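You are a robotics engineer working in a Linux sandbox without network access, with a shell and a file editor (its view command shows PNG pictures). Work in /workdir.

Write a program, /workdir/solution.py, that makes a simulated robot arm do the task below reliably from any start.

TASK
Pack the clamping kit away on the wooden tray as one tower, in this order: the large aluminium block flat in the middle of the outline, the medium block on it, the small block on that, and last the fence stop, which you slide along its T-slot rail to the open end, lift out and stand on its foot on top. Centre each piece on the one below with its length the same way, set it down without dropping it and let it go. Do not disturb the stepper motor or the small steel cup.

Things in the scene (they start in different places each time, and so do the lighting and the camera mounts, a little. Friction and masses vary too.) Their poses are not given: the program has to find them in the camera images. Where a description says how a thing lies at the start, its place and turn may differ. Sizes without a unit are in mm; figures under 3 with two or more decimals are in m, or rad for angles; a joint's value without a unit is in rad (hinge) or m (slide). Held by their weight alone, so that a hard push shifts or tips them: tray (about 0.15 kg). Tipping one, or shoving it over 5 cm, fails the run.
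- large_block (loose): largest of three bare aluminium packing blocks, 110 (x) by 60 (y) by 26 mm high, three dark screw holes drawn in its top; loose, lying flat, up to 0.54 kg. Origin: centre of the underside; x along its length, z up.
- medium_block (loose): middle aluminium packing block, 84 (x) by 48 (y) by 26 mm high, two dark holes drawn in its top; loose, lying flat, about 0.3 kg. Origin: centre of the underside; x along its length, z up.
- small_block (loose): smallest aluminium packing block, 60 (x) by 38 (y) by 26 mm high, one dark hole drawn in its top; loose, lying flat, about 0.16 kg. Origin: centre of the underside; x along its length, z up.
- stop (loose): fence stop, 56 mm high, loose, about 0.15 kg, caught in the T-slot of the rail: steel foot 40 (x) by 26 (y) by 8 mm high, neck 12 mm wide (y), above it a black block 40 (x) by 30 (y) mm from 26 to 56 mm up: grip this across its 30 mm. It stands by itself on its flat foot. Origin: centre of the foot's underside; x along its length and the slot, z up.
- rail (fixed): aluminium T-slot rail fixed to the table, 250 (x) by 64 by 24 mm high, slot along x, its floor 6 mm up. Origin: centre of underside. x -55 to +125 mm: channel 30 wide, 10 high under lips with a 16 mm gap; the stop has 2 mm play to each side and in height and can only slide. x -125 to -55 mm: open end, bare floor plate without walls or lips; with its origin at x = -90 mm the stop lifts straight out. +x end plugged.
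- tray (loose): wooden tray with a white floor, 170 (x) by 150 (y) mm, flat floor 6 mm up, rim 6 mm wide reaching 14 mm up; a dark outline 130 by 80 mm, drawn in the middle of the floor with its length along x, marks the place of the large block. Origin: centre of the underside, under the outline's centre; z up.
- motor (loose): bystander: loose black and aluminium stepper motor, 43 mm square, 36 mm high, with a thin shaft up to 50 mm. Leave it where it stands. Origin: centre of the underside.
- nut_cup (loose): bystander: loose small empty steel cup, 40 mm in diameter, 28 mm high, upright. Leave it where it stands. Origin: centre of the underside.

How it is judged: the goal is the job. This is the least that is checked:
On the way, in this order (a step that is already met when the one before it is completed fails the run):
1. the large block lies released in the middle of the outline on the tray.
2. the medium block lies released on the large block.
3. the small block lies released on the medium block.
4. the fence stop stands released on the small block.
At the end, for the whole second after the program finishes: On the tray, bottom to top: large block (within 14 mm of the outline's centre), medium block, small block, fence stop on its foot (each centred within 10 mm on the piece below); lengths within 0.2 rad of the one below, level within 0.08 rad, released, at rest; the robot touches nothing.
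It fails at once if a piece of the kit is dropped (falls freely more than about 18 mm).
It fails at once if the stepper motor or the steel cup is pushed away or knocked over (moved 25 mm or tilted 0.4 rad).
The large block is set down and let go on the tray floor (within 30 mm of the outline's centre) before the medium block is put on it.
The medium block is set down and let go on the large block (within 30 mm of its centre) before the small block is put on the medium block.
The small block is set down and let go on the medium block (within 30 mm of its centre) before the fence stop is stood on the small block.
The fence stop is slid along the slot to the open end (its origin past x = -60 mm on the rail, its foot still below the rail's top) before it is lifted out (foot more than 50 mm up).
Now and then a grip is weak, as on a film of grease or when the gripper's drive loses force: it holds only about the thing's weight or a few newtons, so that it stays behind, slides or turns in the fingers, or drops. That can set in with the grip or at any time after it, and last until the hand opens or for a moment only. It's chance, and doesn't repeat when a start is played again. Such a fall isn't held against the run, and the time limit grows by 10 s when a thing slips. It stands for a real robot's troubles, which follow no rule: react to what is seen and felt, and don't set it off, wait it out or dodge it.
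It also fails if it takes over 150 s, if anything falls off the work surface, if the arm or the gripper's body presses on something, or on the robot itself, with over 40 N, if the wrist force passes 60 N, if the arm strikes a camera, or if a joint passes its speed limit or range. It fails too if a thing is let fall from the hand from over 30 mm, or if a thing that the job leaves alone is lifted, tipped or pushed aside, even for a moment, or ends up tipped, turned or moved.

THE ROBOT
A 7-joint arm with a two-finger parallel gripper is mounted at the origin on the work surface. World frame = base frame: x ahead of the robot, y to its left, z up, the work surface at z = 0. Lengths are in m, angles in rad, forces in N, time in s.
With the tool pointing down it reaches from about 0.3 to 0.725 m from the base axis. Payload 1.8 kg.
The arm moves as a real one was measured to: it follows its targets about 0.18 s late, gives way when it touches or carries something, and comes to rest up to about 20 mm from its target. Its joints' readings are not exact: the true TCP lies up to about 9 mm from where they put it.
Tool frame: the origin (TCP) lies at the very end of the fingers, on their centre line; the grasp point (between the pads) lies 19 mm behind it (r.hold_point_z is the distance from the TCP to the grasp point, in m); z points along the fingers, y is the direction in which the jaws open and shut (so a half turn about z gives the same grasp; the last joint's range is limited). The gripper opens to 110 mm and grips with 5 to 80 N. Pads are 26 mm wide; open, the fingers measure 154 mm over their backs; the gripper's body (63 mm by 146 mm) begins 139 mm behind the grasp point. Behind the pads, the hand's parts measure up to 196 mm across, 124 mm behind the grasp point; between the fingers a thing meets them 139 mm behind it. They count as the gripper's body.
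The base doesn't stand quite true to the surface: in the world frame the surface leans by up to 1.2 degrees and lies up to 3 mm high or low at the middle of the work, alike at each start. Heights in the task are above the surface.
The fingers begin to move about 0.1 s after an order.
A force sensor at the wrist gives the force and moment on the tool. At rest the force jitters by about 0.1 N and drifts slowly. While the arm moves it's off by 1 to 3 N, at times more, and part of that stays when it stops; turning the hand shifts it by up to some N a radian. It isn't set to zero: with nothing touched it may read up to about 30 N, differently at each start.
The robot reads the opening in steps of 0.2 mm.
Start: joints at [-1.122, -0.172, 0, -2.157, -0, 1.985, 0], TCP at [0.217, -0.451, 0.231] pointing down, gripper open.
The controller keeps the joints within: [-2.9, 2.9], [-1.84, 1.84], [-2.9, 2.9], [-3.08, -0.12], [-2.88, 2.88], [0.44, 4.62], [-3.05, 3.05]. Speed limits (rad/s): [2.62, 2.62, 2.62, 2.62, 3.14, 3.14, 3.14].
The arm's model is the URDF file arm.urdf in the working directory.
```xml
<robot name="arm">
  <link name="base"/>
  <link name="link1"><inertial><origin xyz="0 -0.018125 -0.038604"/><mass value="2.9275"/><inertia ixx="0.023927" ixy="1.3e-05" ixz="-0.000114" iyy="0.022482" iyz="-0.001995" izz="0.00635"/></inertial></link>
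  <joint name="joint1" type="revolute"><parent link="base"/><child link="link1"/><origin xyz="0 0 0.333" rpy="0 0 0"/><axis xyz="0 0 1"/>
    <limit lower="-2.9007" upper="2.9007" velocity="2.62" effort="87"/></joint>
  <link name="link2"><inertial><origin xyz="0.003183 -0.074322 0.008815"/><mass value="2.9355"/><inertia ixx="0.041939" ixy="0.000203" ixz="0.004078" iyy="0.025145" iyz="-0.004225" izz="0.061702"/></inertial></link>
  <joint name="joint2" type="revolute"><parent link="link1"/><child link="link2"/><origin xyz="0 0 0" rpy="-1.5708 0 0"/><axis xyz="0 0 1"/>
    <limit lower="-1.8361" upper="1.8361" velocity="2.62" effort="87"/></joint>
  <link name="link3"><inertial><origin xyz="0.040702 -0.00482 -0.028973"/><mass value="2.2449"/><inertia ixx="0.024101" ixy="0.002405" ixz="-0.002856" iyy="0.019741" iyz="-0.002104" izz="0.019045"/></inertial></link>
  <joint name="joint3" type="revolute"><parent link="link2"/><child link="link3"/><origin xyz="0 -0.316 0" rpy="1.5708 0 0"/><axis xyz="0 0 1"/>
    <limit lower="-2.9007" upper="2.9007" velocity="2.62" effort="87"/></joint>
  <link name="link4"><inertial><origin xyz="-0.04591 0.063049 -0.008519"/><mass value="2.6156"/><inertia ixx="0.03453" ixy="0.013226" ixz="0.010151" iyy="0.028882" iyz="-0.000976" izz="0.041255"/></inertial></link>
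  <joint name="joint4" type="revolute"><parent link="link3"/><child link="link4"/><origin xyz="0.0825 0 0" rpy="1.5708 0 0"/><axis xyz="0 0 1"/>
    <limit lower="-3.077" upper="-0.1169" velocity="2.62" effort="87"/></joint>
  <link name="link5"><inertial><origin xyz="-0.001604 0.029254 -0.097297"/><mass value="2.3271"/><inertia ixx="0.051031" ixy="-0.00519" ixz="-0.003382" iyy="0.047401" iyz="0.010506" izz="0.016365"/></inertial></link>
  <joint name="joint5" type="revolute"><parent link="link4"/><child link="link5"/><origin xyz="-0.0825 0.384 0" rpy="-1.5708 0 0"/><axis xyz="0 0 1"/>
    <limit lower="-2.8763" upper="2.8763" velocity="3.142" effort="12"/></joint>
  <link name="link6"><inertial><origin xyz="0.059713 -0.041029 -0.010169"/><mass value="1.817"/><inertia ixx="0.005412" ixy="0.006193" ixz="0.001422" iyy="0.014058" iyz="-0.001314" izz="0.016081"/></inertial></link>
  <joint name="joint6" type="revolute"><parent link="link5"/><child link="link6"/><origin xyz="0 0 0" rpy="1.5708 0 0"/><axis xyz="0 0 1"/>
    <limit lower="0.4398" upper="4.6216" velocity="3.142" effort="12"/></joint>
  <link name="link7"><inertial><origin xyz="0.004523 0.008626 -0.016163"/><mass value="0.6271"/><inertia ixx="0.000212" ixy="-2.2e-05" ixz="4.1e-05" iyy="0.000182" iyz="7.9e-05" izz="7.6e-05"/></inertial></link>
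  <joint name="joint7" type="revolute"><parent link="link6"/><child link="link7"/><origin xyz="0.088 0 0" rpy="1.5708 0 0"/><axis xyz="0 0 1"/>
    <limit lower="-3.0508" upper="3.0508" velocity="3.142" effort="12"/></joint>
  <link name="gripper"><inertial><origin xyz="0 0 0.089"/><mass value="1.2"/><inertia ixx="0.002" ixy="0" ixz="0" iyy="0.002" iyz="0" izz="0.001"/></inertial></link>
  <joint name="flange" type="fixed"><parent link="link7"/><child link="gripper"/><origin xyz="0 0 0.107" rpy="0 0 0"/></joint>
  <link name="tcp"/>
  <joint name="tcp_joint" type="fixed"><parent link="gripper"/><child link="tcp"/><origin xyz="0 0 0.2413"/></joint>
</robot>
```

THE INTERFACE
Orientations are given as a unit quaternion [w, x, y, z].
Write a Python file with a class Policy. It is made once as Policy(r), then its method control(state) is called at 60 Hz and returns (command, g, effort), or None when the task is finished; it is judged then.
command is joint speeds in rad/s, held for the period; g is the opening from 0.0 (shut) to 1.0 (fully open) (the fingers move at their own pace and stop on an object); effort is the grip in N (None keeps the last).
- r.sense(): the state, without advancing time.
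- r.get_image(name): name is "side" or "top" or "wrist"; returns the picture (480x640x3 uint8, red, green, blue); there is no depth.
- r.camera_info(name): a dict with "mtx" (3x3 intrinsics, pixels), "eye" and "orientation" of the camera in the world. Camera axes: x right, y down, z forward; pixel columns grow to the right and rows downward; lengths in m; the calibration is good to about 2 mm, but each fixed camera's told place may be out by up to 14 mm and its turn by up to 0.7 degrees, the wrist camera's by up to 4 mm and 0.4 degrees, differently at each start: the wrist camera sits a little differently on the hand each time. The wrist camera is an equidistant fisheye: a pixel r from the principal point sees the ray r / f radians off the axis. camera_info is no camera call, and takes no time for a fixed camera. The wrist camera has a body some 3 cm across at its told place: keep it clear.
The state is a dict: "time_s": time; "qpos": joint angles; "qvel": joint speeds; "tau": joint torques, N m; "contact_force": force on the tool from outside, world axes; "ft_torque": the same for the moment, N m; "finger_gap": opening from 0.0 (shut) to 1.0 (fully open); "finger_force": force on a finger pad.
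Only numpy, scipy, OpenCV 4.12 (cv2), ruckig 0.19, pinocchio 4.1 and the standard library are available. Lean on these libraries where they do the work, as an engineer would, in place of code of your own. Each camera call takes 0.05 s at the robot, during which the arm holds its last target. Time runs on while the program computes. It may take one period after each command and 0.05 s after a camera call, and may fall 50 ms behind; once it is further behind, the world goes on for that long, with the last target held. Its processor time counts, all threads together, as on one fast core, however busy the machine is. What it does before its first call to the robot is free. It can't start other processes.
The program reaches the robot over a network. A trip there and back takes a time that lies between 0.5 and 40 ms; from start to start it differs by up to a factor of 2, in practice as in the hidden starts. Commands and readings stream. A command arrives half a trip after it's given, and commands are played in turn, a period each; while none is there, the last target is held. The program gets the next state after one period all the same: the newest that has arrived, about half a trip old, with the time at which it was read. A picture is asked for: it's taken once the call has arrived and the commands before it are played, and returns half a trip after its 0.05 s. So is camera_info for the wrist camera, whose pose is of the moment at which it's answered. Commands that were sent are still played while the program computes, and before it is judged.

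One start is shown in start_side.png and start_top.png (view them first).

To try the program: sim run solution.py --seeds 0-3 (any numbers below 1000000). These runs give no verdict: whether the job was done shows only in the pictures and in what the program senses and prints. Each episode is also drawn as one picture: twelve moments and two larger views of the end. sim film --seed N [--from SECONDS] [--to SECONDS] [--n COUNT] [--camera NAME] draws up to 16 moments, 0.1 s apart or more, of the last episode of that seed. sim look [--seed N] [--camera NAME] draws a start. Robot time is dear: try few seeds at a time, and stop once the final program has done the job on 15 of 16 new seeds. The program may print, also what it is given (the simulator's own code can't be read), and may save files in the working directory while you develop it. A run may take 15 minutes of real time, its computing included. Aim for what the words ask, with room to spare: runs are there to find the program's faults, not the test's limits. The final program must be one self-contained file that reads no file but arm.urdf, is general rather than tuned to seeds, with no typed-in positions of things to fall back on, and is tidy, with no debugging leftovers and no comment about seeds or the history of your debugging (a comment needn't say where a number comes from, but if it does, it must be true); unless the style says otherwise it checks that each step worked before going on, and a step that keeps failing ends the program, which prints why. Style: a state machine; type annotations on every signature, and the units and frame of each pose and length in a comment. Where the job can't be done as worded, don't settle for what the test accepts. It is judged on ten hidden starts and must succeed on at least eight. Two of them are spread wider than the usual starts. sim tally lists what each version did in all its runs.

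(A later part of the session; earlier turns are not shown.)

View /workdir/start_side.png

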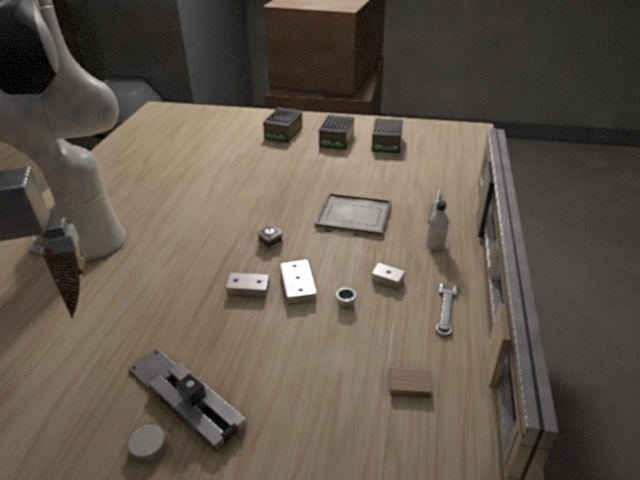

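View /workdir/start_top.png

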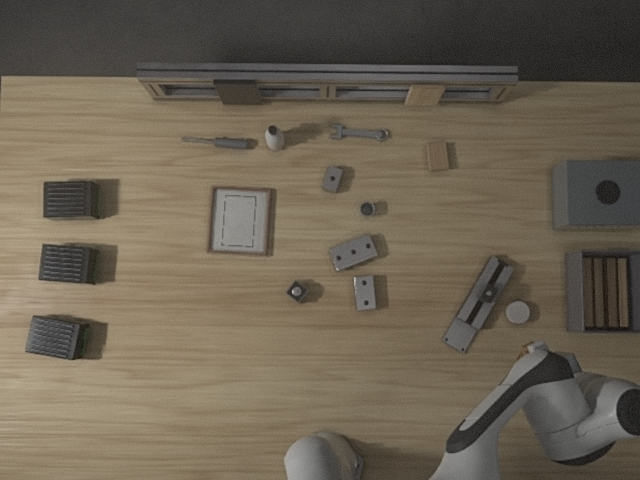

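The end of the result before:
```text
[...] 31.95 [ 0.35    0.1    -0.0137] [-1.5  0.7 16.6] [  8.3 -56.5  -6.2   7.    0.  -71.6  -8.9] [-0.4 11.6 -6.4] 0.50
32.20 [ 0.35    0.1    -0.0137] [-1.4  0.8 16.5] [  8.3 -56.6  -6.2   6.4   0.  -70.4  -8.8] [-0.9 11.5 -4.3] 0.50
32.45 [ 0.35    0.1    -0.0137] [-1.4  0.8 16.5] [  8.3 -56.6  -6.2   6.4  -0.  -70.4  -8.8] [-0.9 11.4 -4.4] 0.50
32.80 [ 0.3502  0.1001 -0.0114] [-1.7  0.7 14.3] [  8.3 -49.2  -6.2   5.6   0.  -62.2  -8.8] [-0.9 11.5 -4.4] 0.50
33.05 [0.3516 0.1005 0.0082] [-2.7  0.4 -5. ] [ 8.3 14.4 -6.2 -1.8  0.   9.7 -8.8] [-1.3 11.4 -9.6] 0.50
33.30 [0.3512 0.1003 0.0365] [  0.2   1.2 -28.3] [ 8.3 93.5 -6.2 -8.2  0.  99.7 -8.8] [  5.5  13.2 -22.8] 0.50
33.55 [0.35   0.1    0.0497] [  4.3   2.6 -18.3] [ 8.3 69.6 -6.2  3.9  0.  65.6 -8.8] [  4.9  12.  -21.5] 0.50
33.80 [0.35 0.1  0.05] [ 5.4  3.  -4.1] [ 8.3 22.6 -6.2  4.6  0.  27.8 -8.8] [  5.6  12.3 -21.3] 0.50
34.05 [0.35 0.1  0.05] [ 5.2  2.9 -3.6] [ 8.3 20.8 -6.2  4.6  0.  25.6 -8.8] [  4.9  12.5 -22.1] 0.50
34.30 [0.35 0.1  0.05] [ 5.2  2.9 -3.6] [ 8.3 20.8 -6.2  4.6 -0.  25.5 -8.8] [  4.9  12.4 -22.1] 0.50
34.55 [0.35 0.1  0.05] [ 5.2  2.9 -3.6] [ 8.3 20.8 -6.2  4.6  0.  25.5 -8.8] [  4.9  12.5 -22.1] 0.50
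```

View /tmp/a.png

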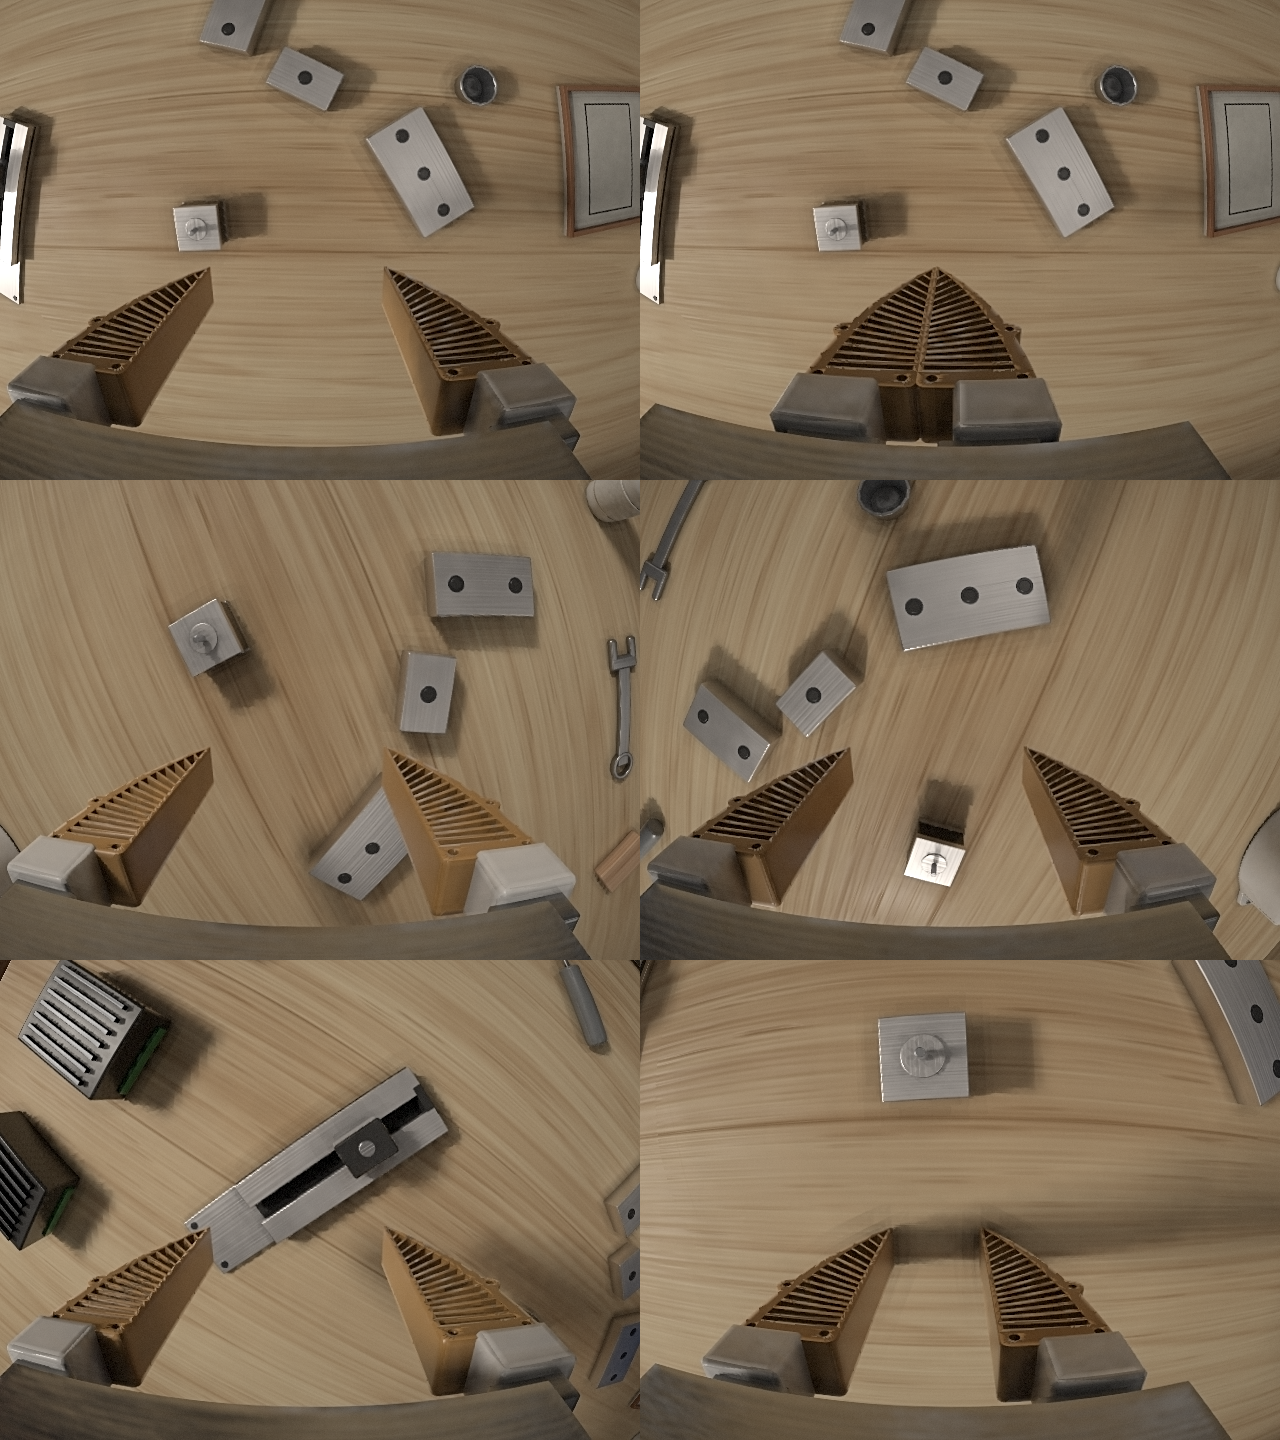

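```bash
cd /workdir; cat > dev/an2.py <<'E'
import pickle,numpy as np,cv2
from scipy.spatial.transform import Rotation as Ro
log,shots=pickle.load(open('dev/data/probe.pkl','rb'))
def proj(sh,P):
    n,im,ci,st=sh;R=Ro.from_quat(ci['orientation'],scalar_first=True).as_matrix();c=(P-ci['eye'])@R;K=ci['mtx']
    if n=='wrist':
        r=np.hypot(c[...,0],c[...,1]);s=np.arctan2(r,c[...,2])/r
    else: s=1/c[...,2]
    return np.stack([K[0,0]*c[...,0]*s+K[0,2],K[1,1]*c[...,1]*s+K[1,2]],-1).astype('f4')
def rect(sh,c,z,res,n):
    u=(np.arange(n)-n/2)*res;X,Y=np.meshgrid(u+c[0],-u+c[1]);return cv2.remap(sh[1][...,::-1],proj(sh,np.stack([X,Y,X*0+z],-1)),None,cv2.INTER_CUBIC)
for i,s in enumerate(shots):print(i,s[0],s[2]['eye'])
a=rect(shots[4],(.56,-.03),.029,.0004,700);b=rect(shots[11],(.56,-.03),.029,.0004,700)
c=rect(shots[12],(.47,.38),.027,.0004,700);d=rect(shots[2],(.5,-.35),.009,.0004,700)
cv2.imwrite('/tmp/a.png',np.vstack([np.hstack([a,b]),np.hstack([c,d])]))
E
python3 dev/an2.py; for s in $(seq 6 29); do sim look --seed $s --camera top; done | tail -1
python3 -c "
import cv2,numpy as np
im=[cv2.imread(f'pics/look_{i}.png')[90:380,100:560] for i in range(9,33)]
cv2.imwrite('/tmp/b.png',np.vstack([np.hstack(im[i:i+4]) for i in range(0,24,4)]))
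"
```

View /tmp/a.png

View /tmp/b.png

```text
0 top [ 0.34868598 -0.01370293  1.58607935]
1 side [ 0.74033558 -0.90144117  0.71923159]
2 wrist [ 0.23890629 -0.53208294  0.4508817 ]
3 wrist [ 0.53034975 -0.31370069  0.36883358]
4 wrist [ 0.53806102 -0.01445447  0.36641446]
5 top [ 0.34868598 -0.01370293  1.58607935]
6 side [ 0.74033558 -0.90144117  0.71923159]
7 wrist [ 0.53806146 -0.01445482  0.3664151 ]
8 wrist [ 0.53806179 -0.01445507  0.36641554]
9 wrist [ 0.53806212 -0.01445516  0.36641601]
10 wrist [0.54209864 0.07136854 0.29923808]
11 wrist [ 0.51276558 -0.08255879  0.29954904]
12 wrist [0.52521653 0.41112519 0.33981745]
13 top [ 0.34868598 -0.01370293  1.58607935]
14 side [ 0.74033558 -0.90144117  0.71923159]
15 wrist [0.5358325  0.41839312 0.33067158]
16 wrist [0.43682072 0.087382   0.26602874]
17 wrist [0.4334212  0.08630574 0.22331723]
18 side [ 0.74033558 -0.90144117  0.71923159]
picture: /workdir/pics/look_32.png
```

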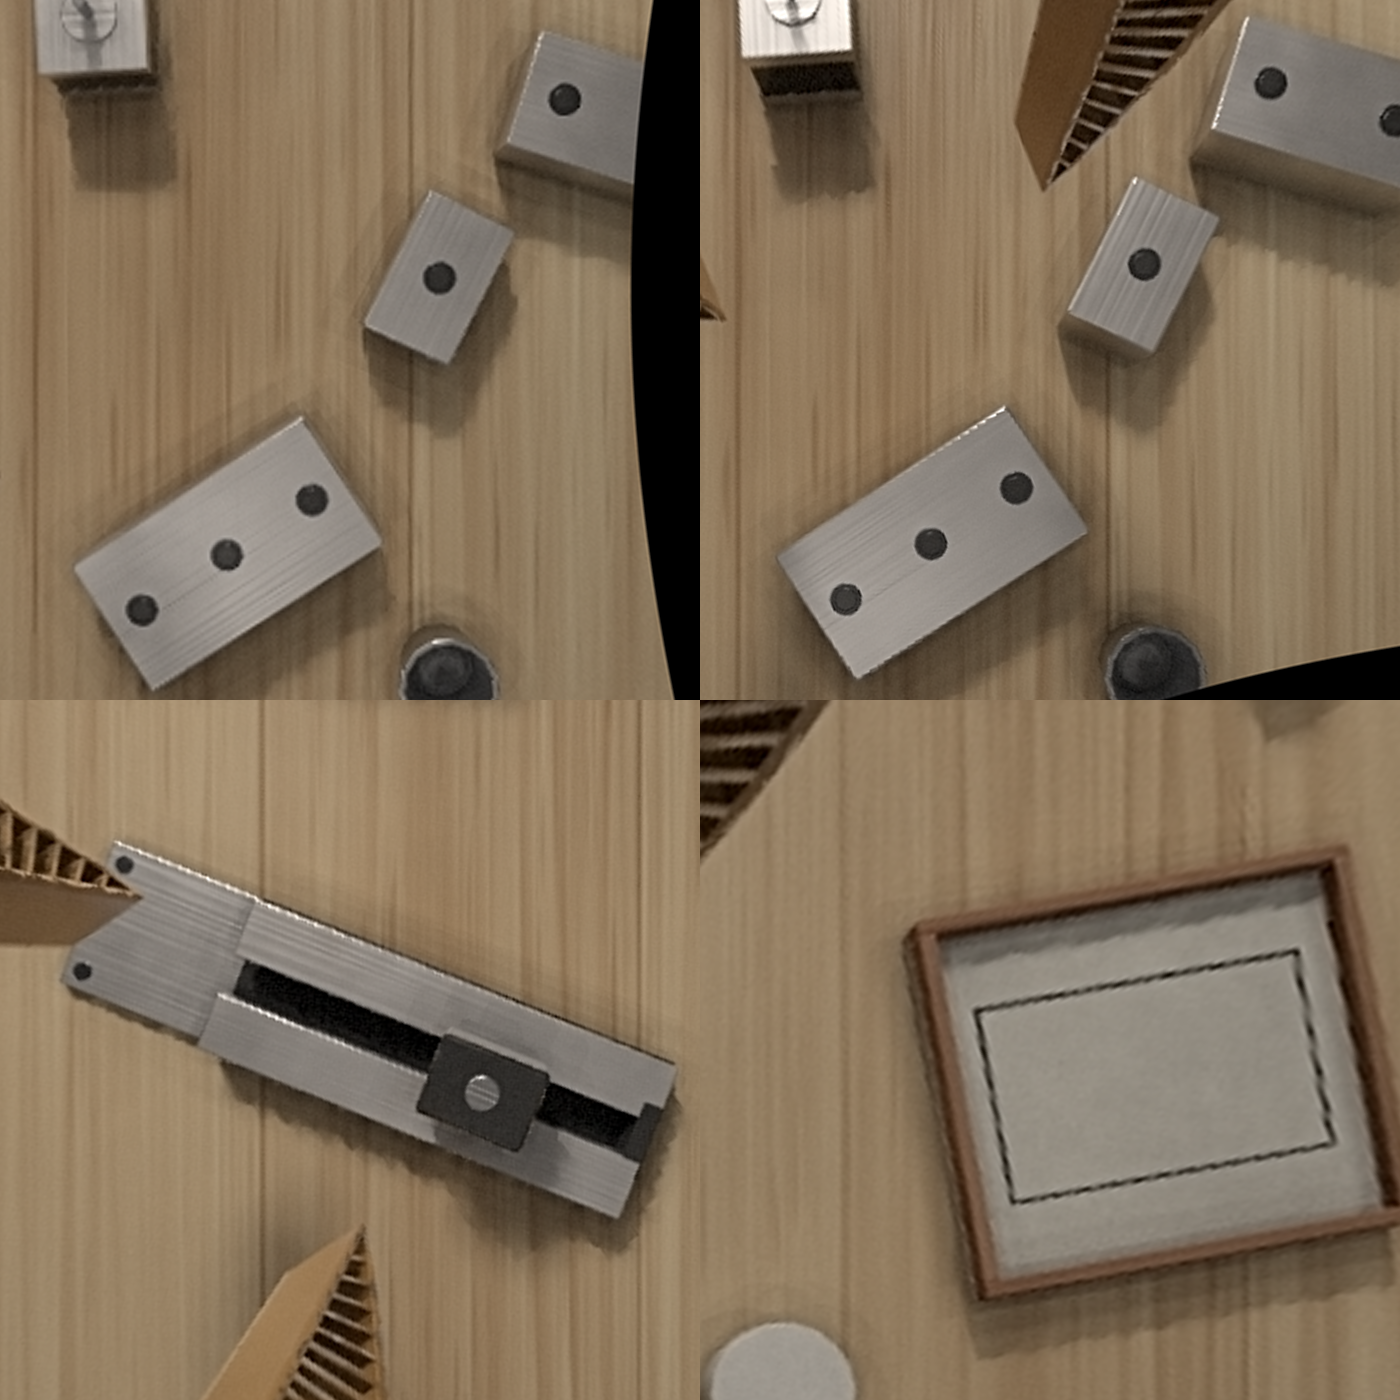

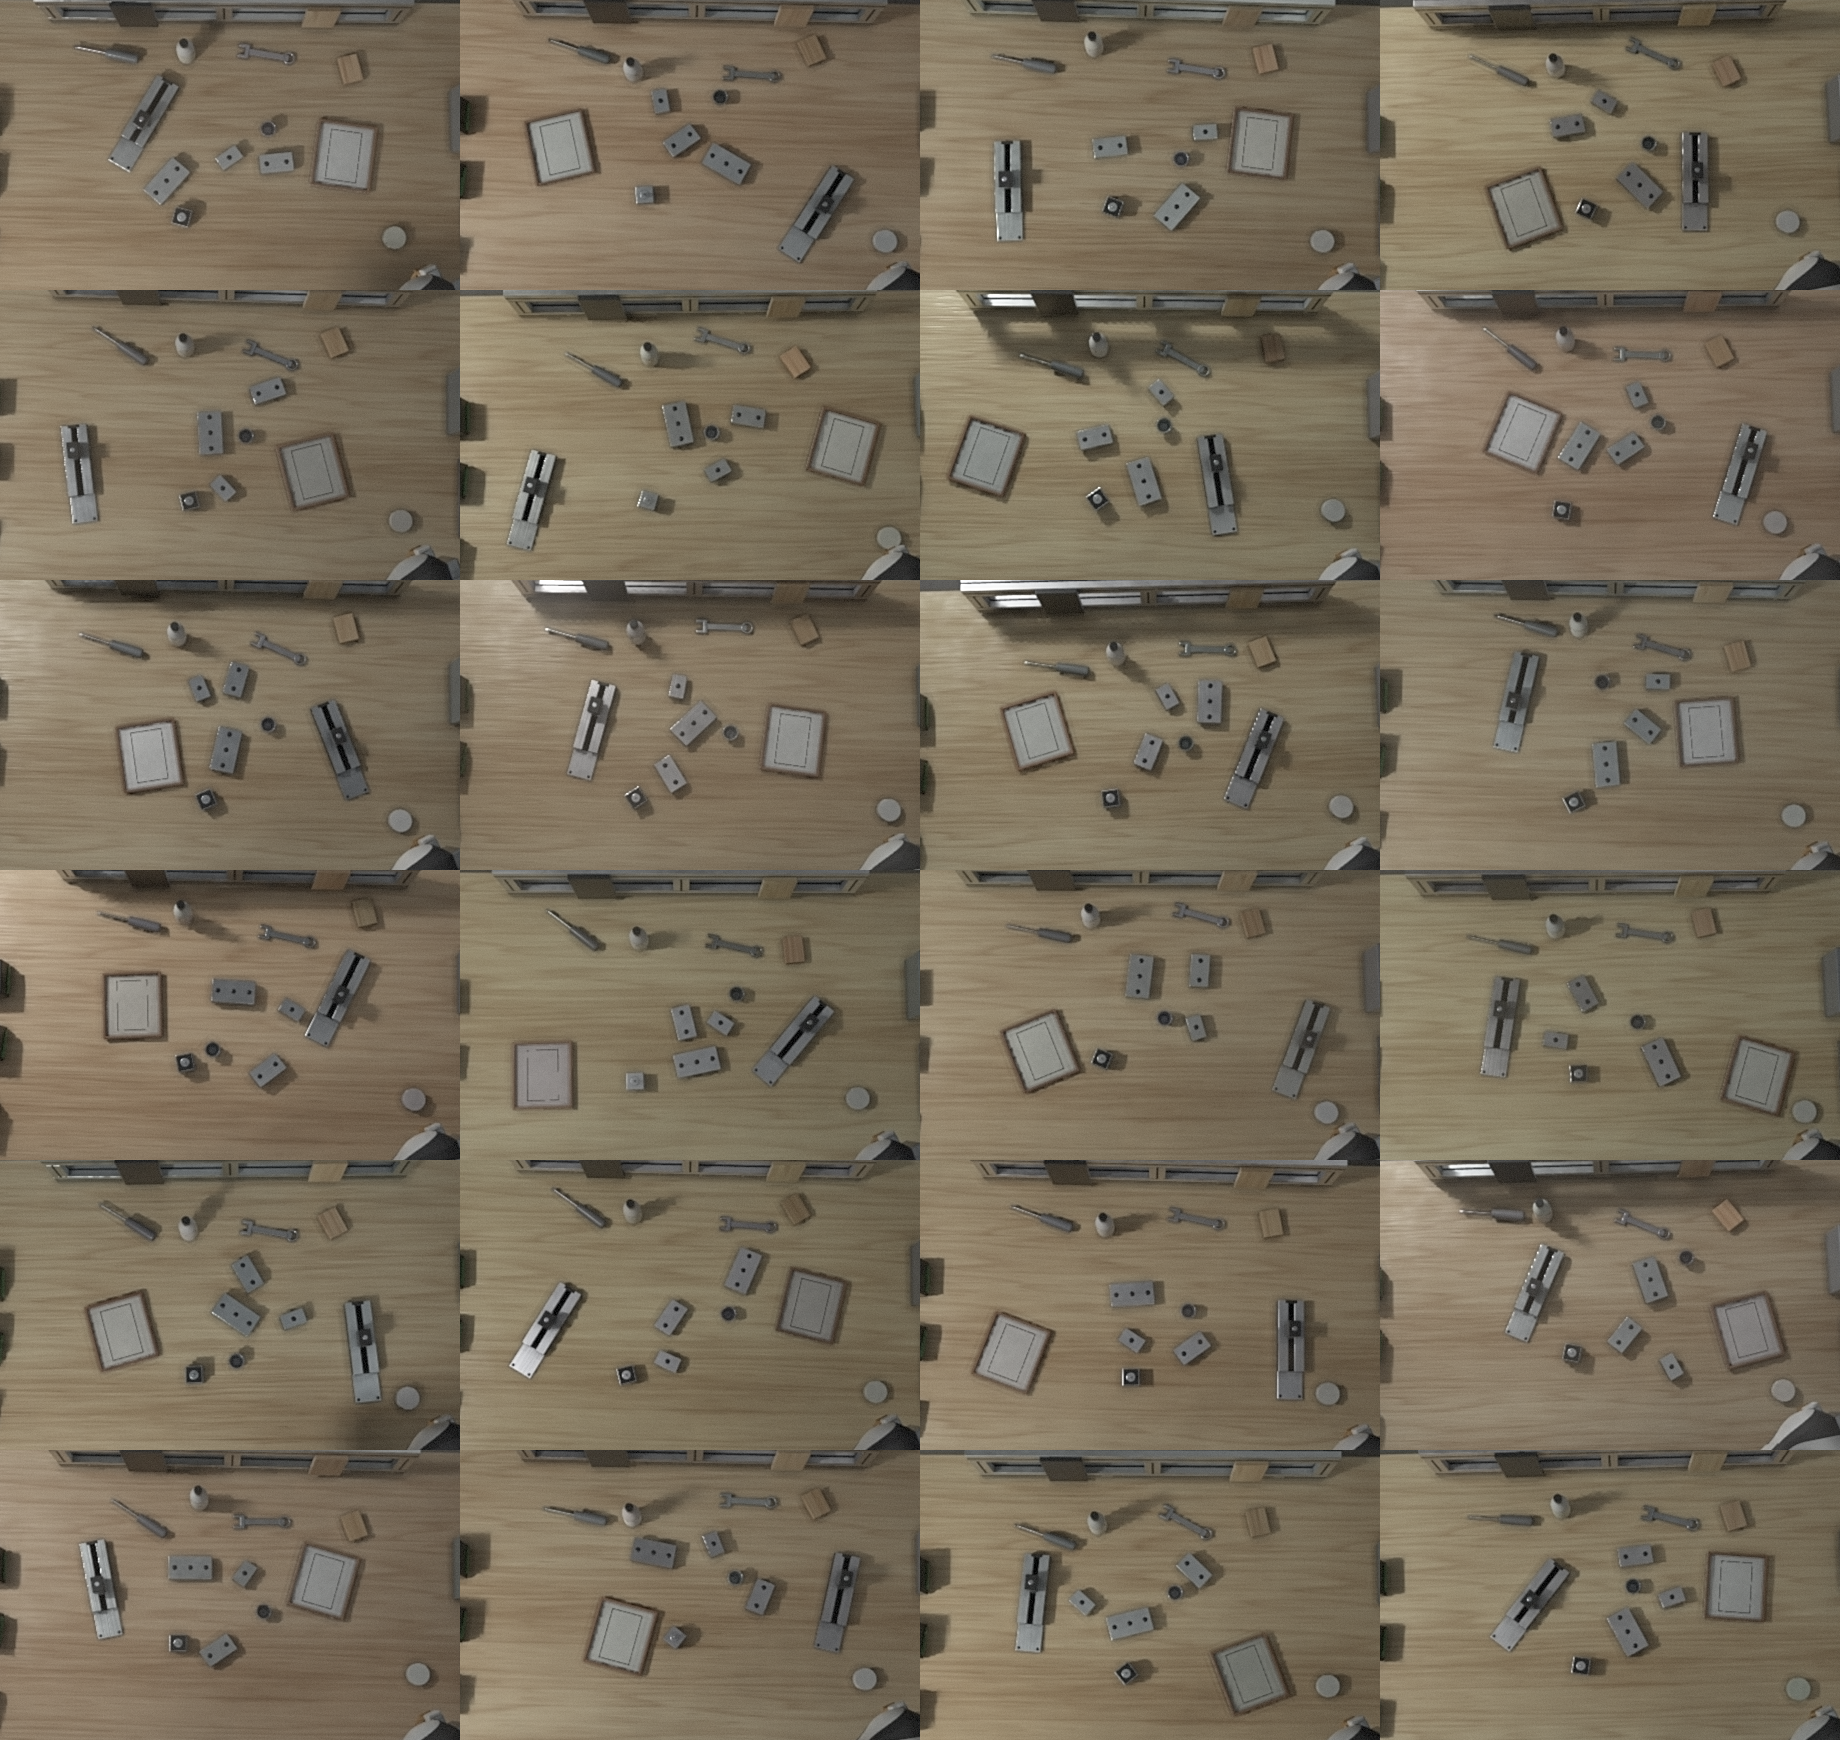

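```bash
cd /workdir; mkdir -p dev/tops; for i in 1 2 3 4 5 6; do cp pics/look_$i.png dev/tops/$((i-1)).png; done; for i in $(seq 9 32); do cp pics/look_$i.png dev/tops/$((i-3)).png; done
python3 -c "
import cv2,numpy as np
o=[]
for s in (0,1,5,11,13,15,19,27):
    im=cv2.imread(f'dev/tops/{s}.png')[90:380,100:560]; f=cv2.GaussianBlur(im.astype('f4'),(0,0),.8)
    sat=(f[...,2]+f[...,1]-2*f[...,0])/(f.sum(2)+30)
    w=cv2.medianBlur((sat*500).clip(0,255).astype('u1'),121)/500
    g=(1-sat/w).clip(0,1)
    print(np.median(sat))
    o.append(np.hstack([im,cv2.cvtColor((g*255).astype('u1'),8)]))
cv2.imwrite('/tmp/b.png',np.vstack([np.hstack(o[i:i+2]) for i in range(0,8,2)]))
"
```

View /tmp/b.png

```text
0.15100601
0.15813792
0.1456508
0.15467297
0.14137857
0.14800642
0.15026838
0.14989914
<string>:8: RuntimeWarning: divide by zero encountered in divide
```

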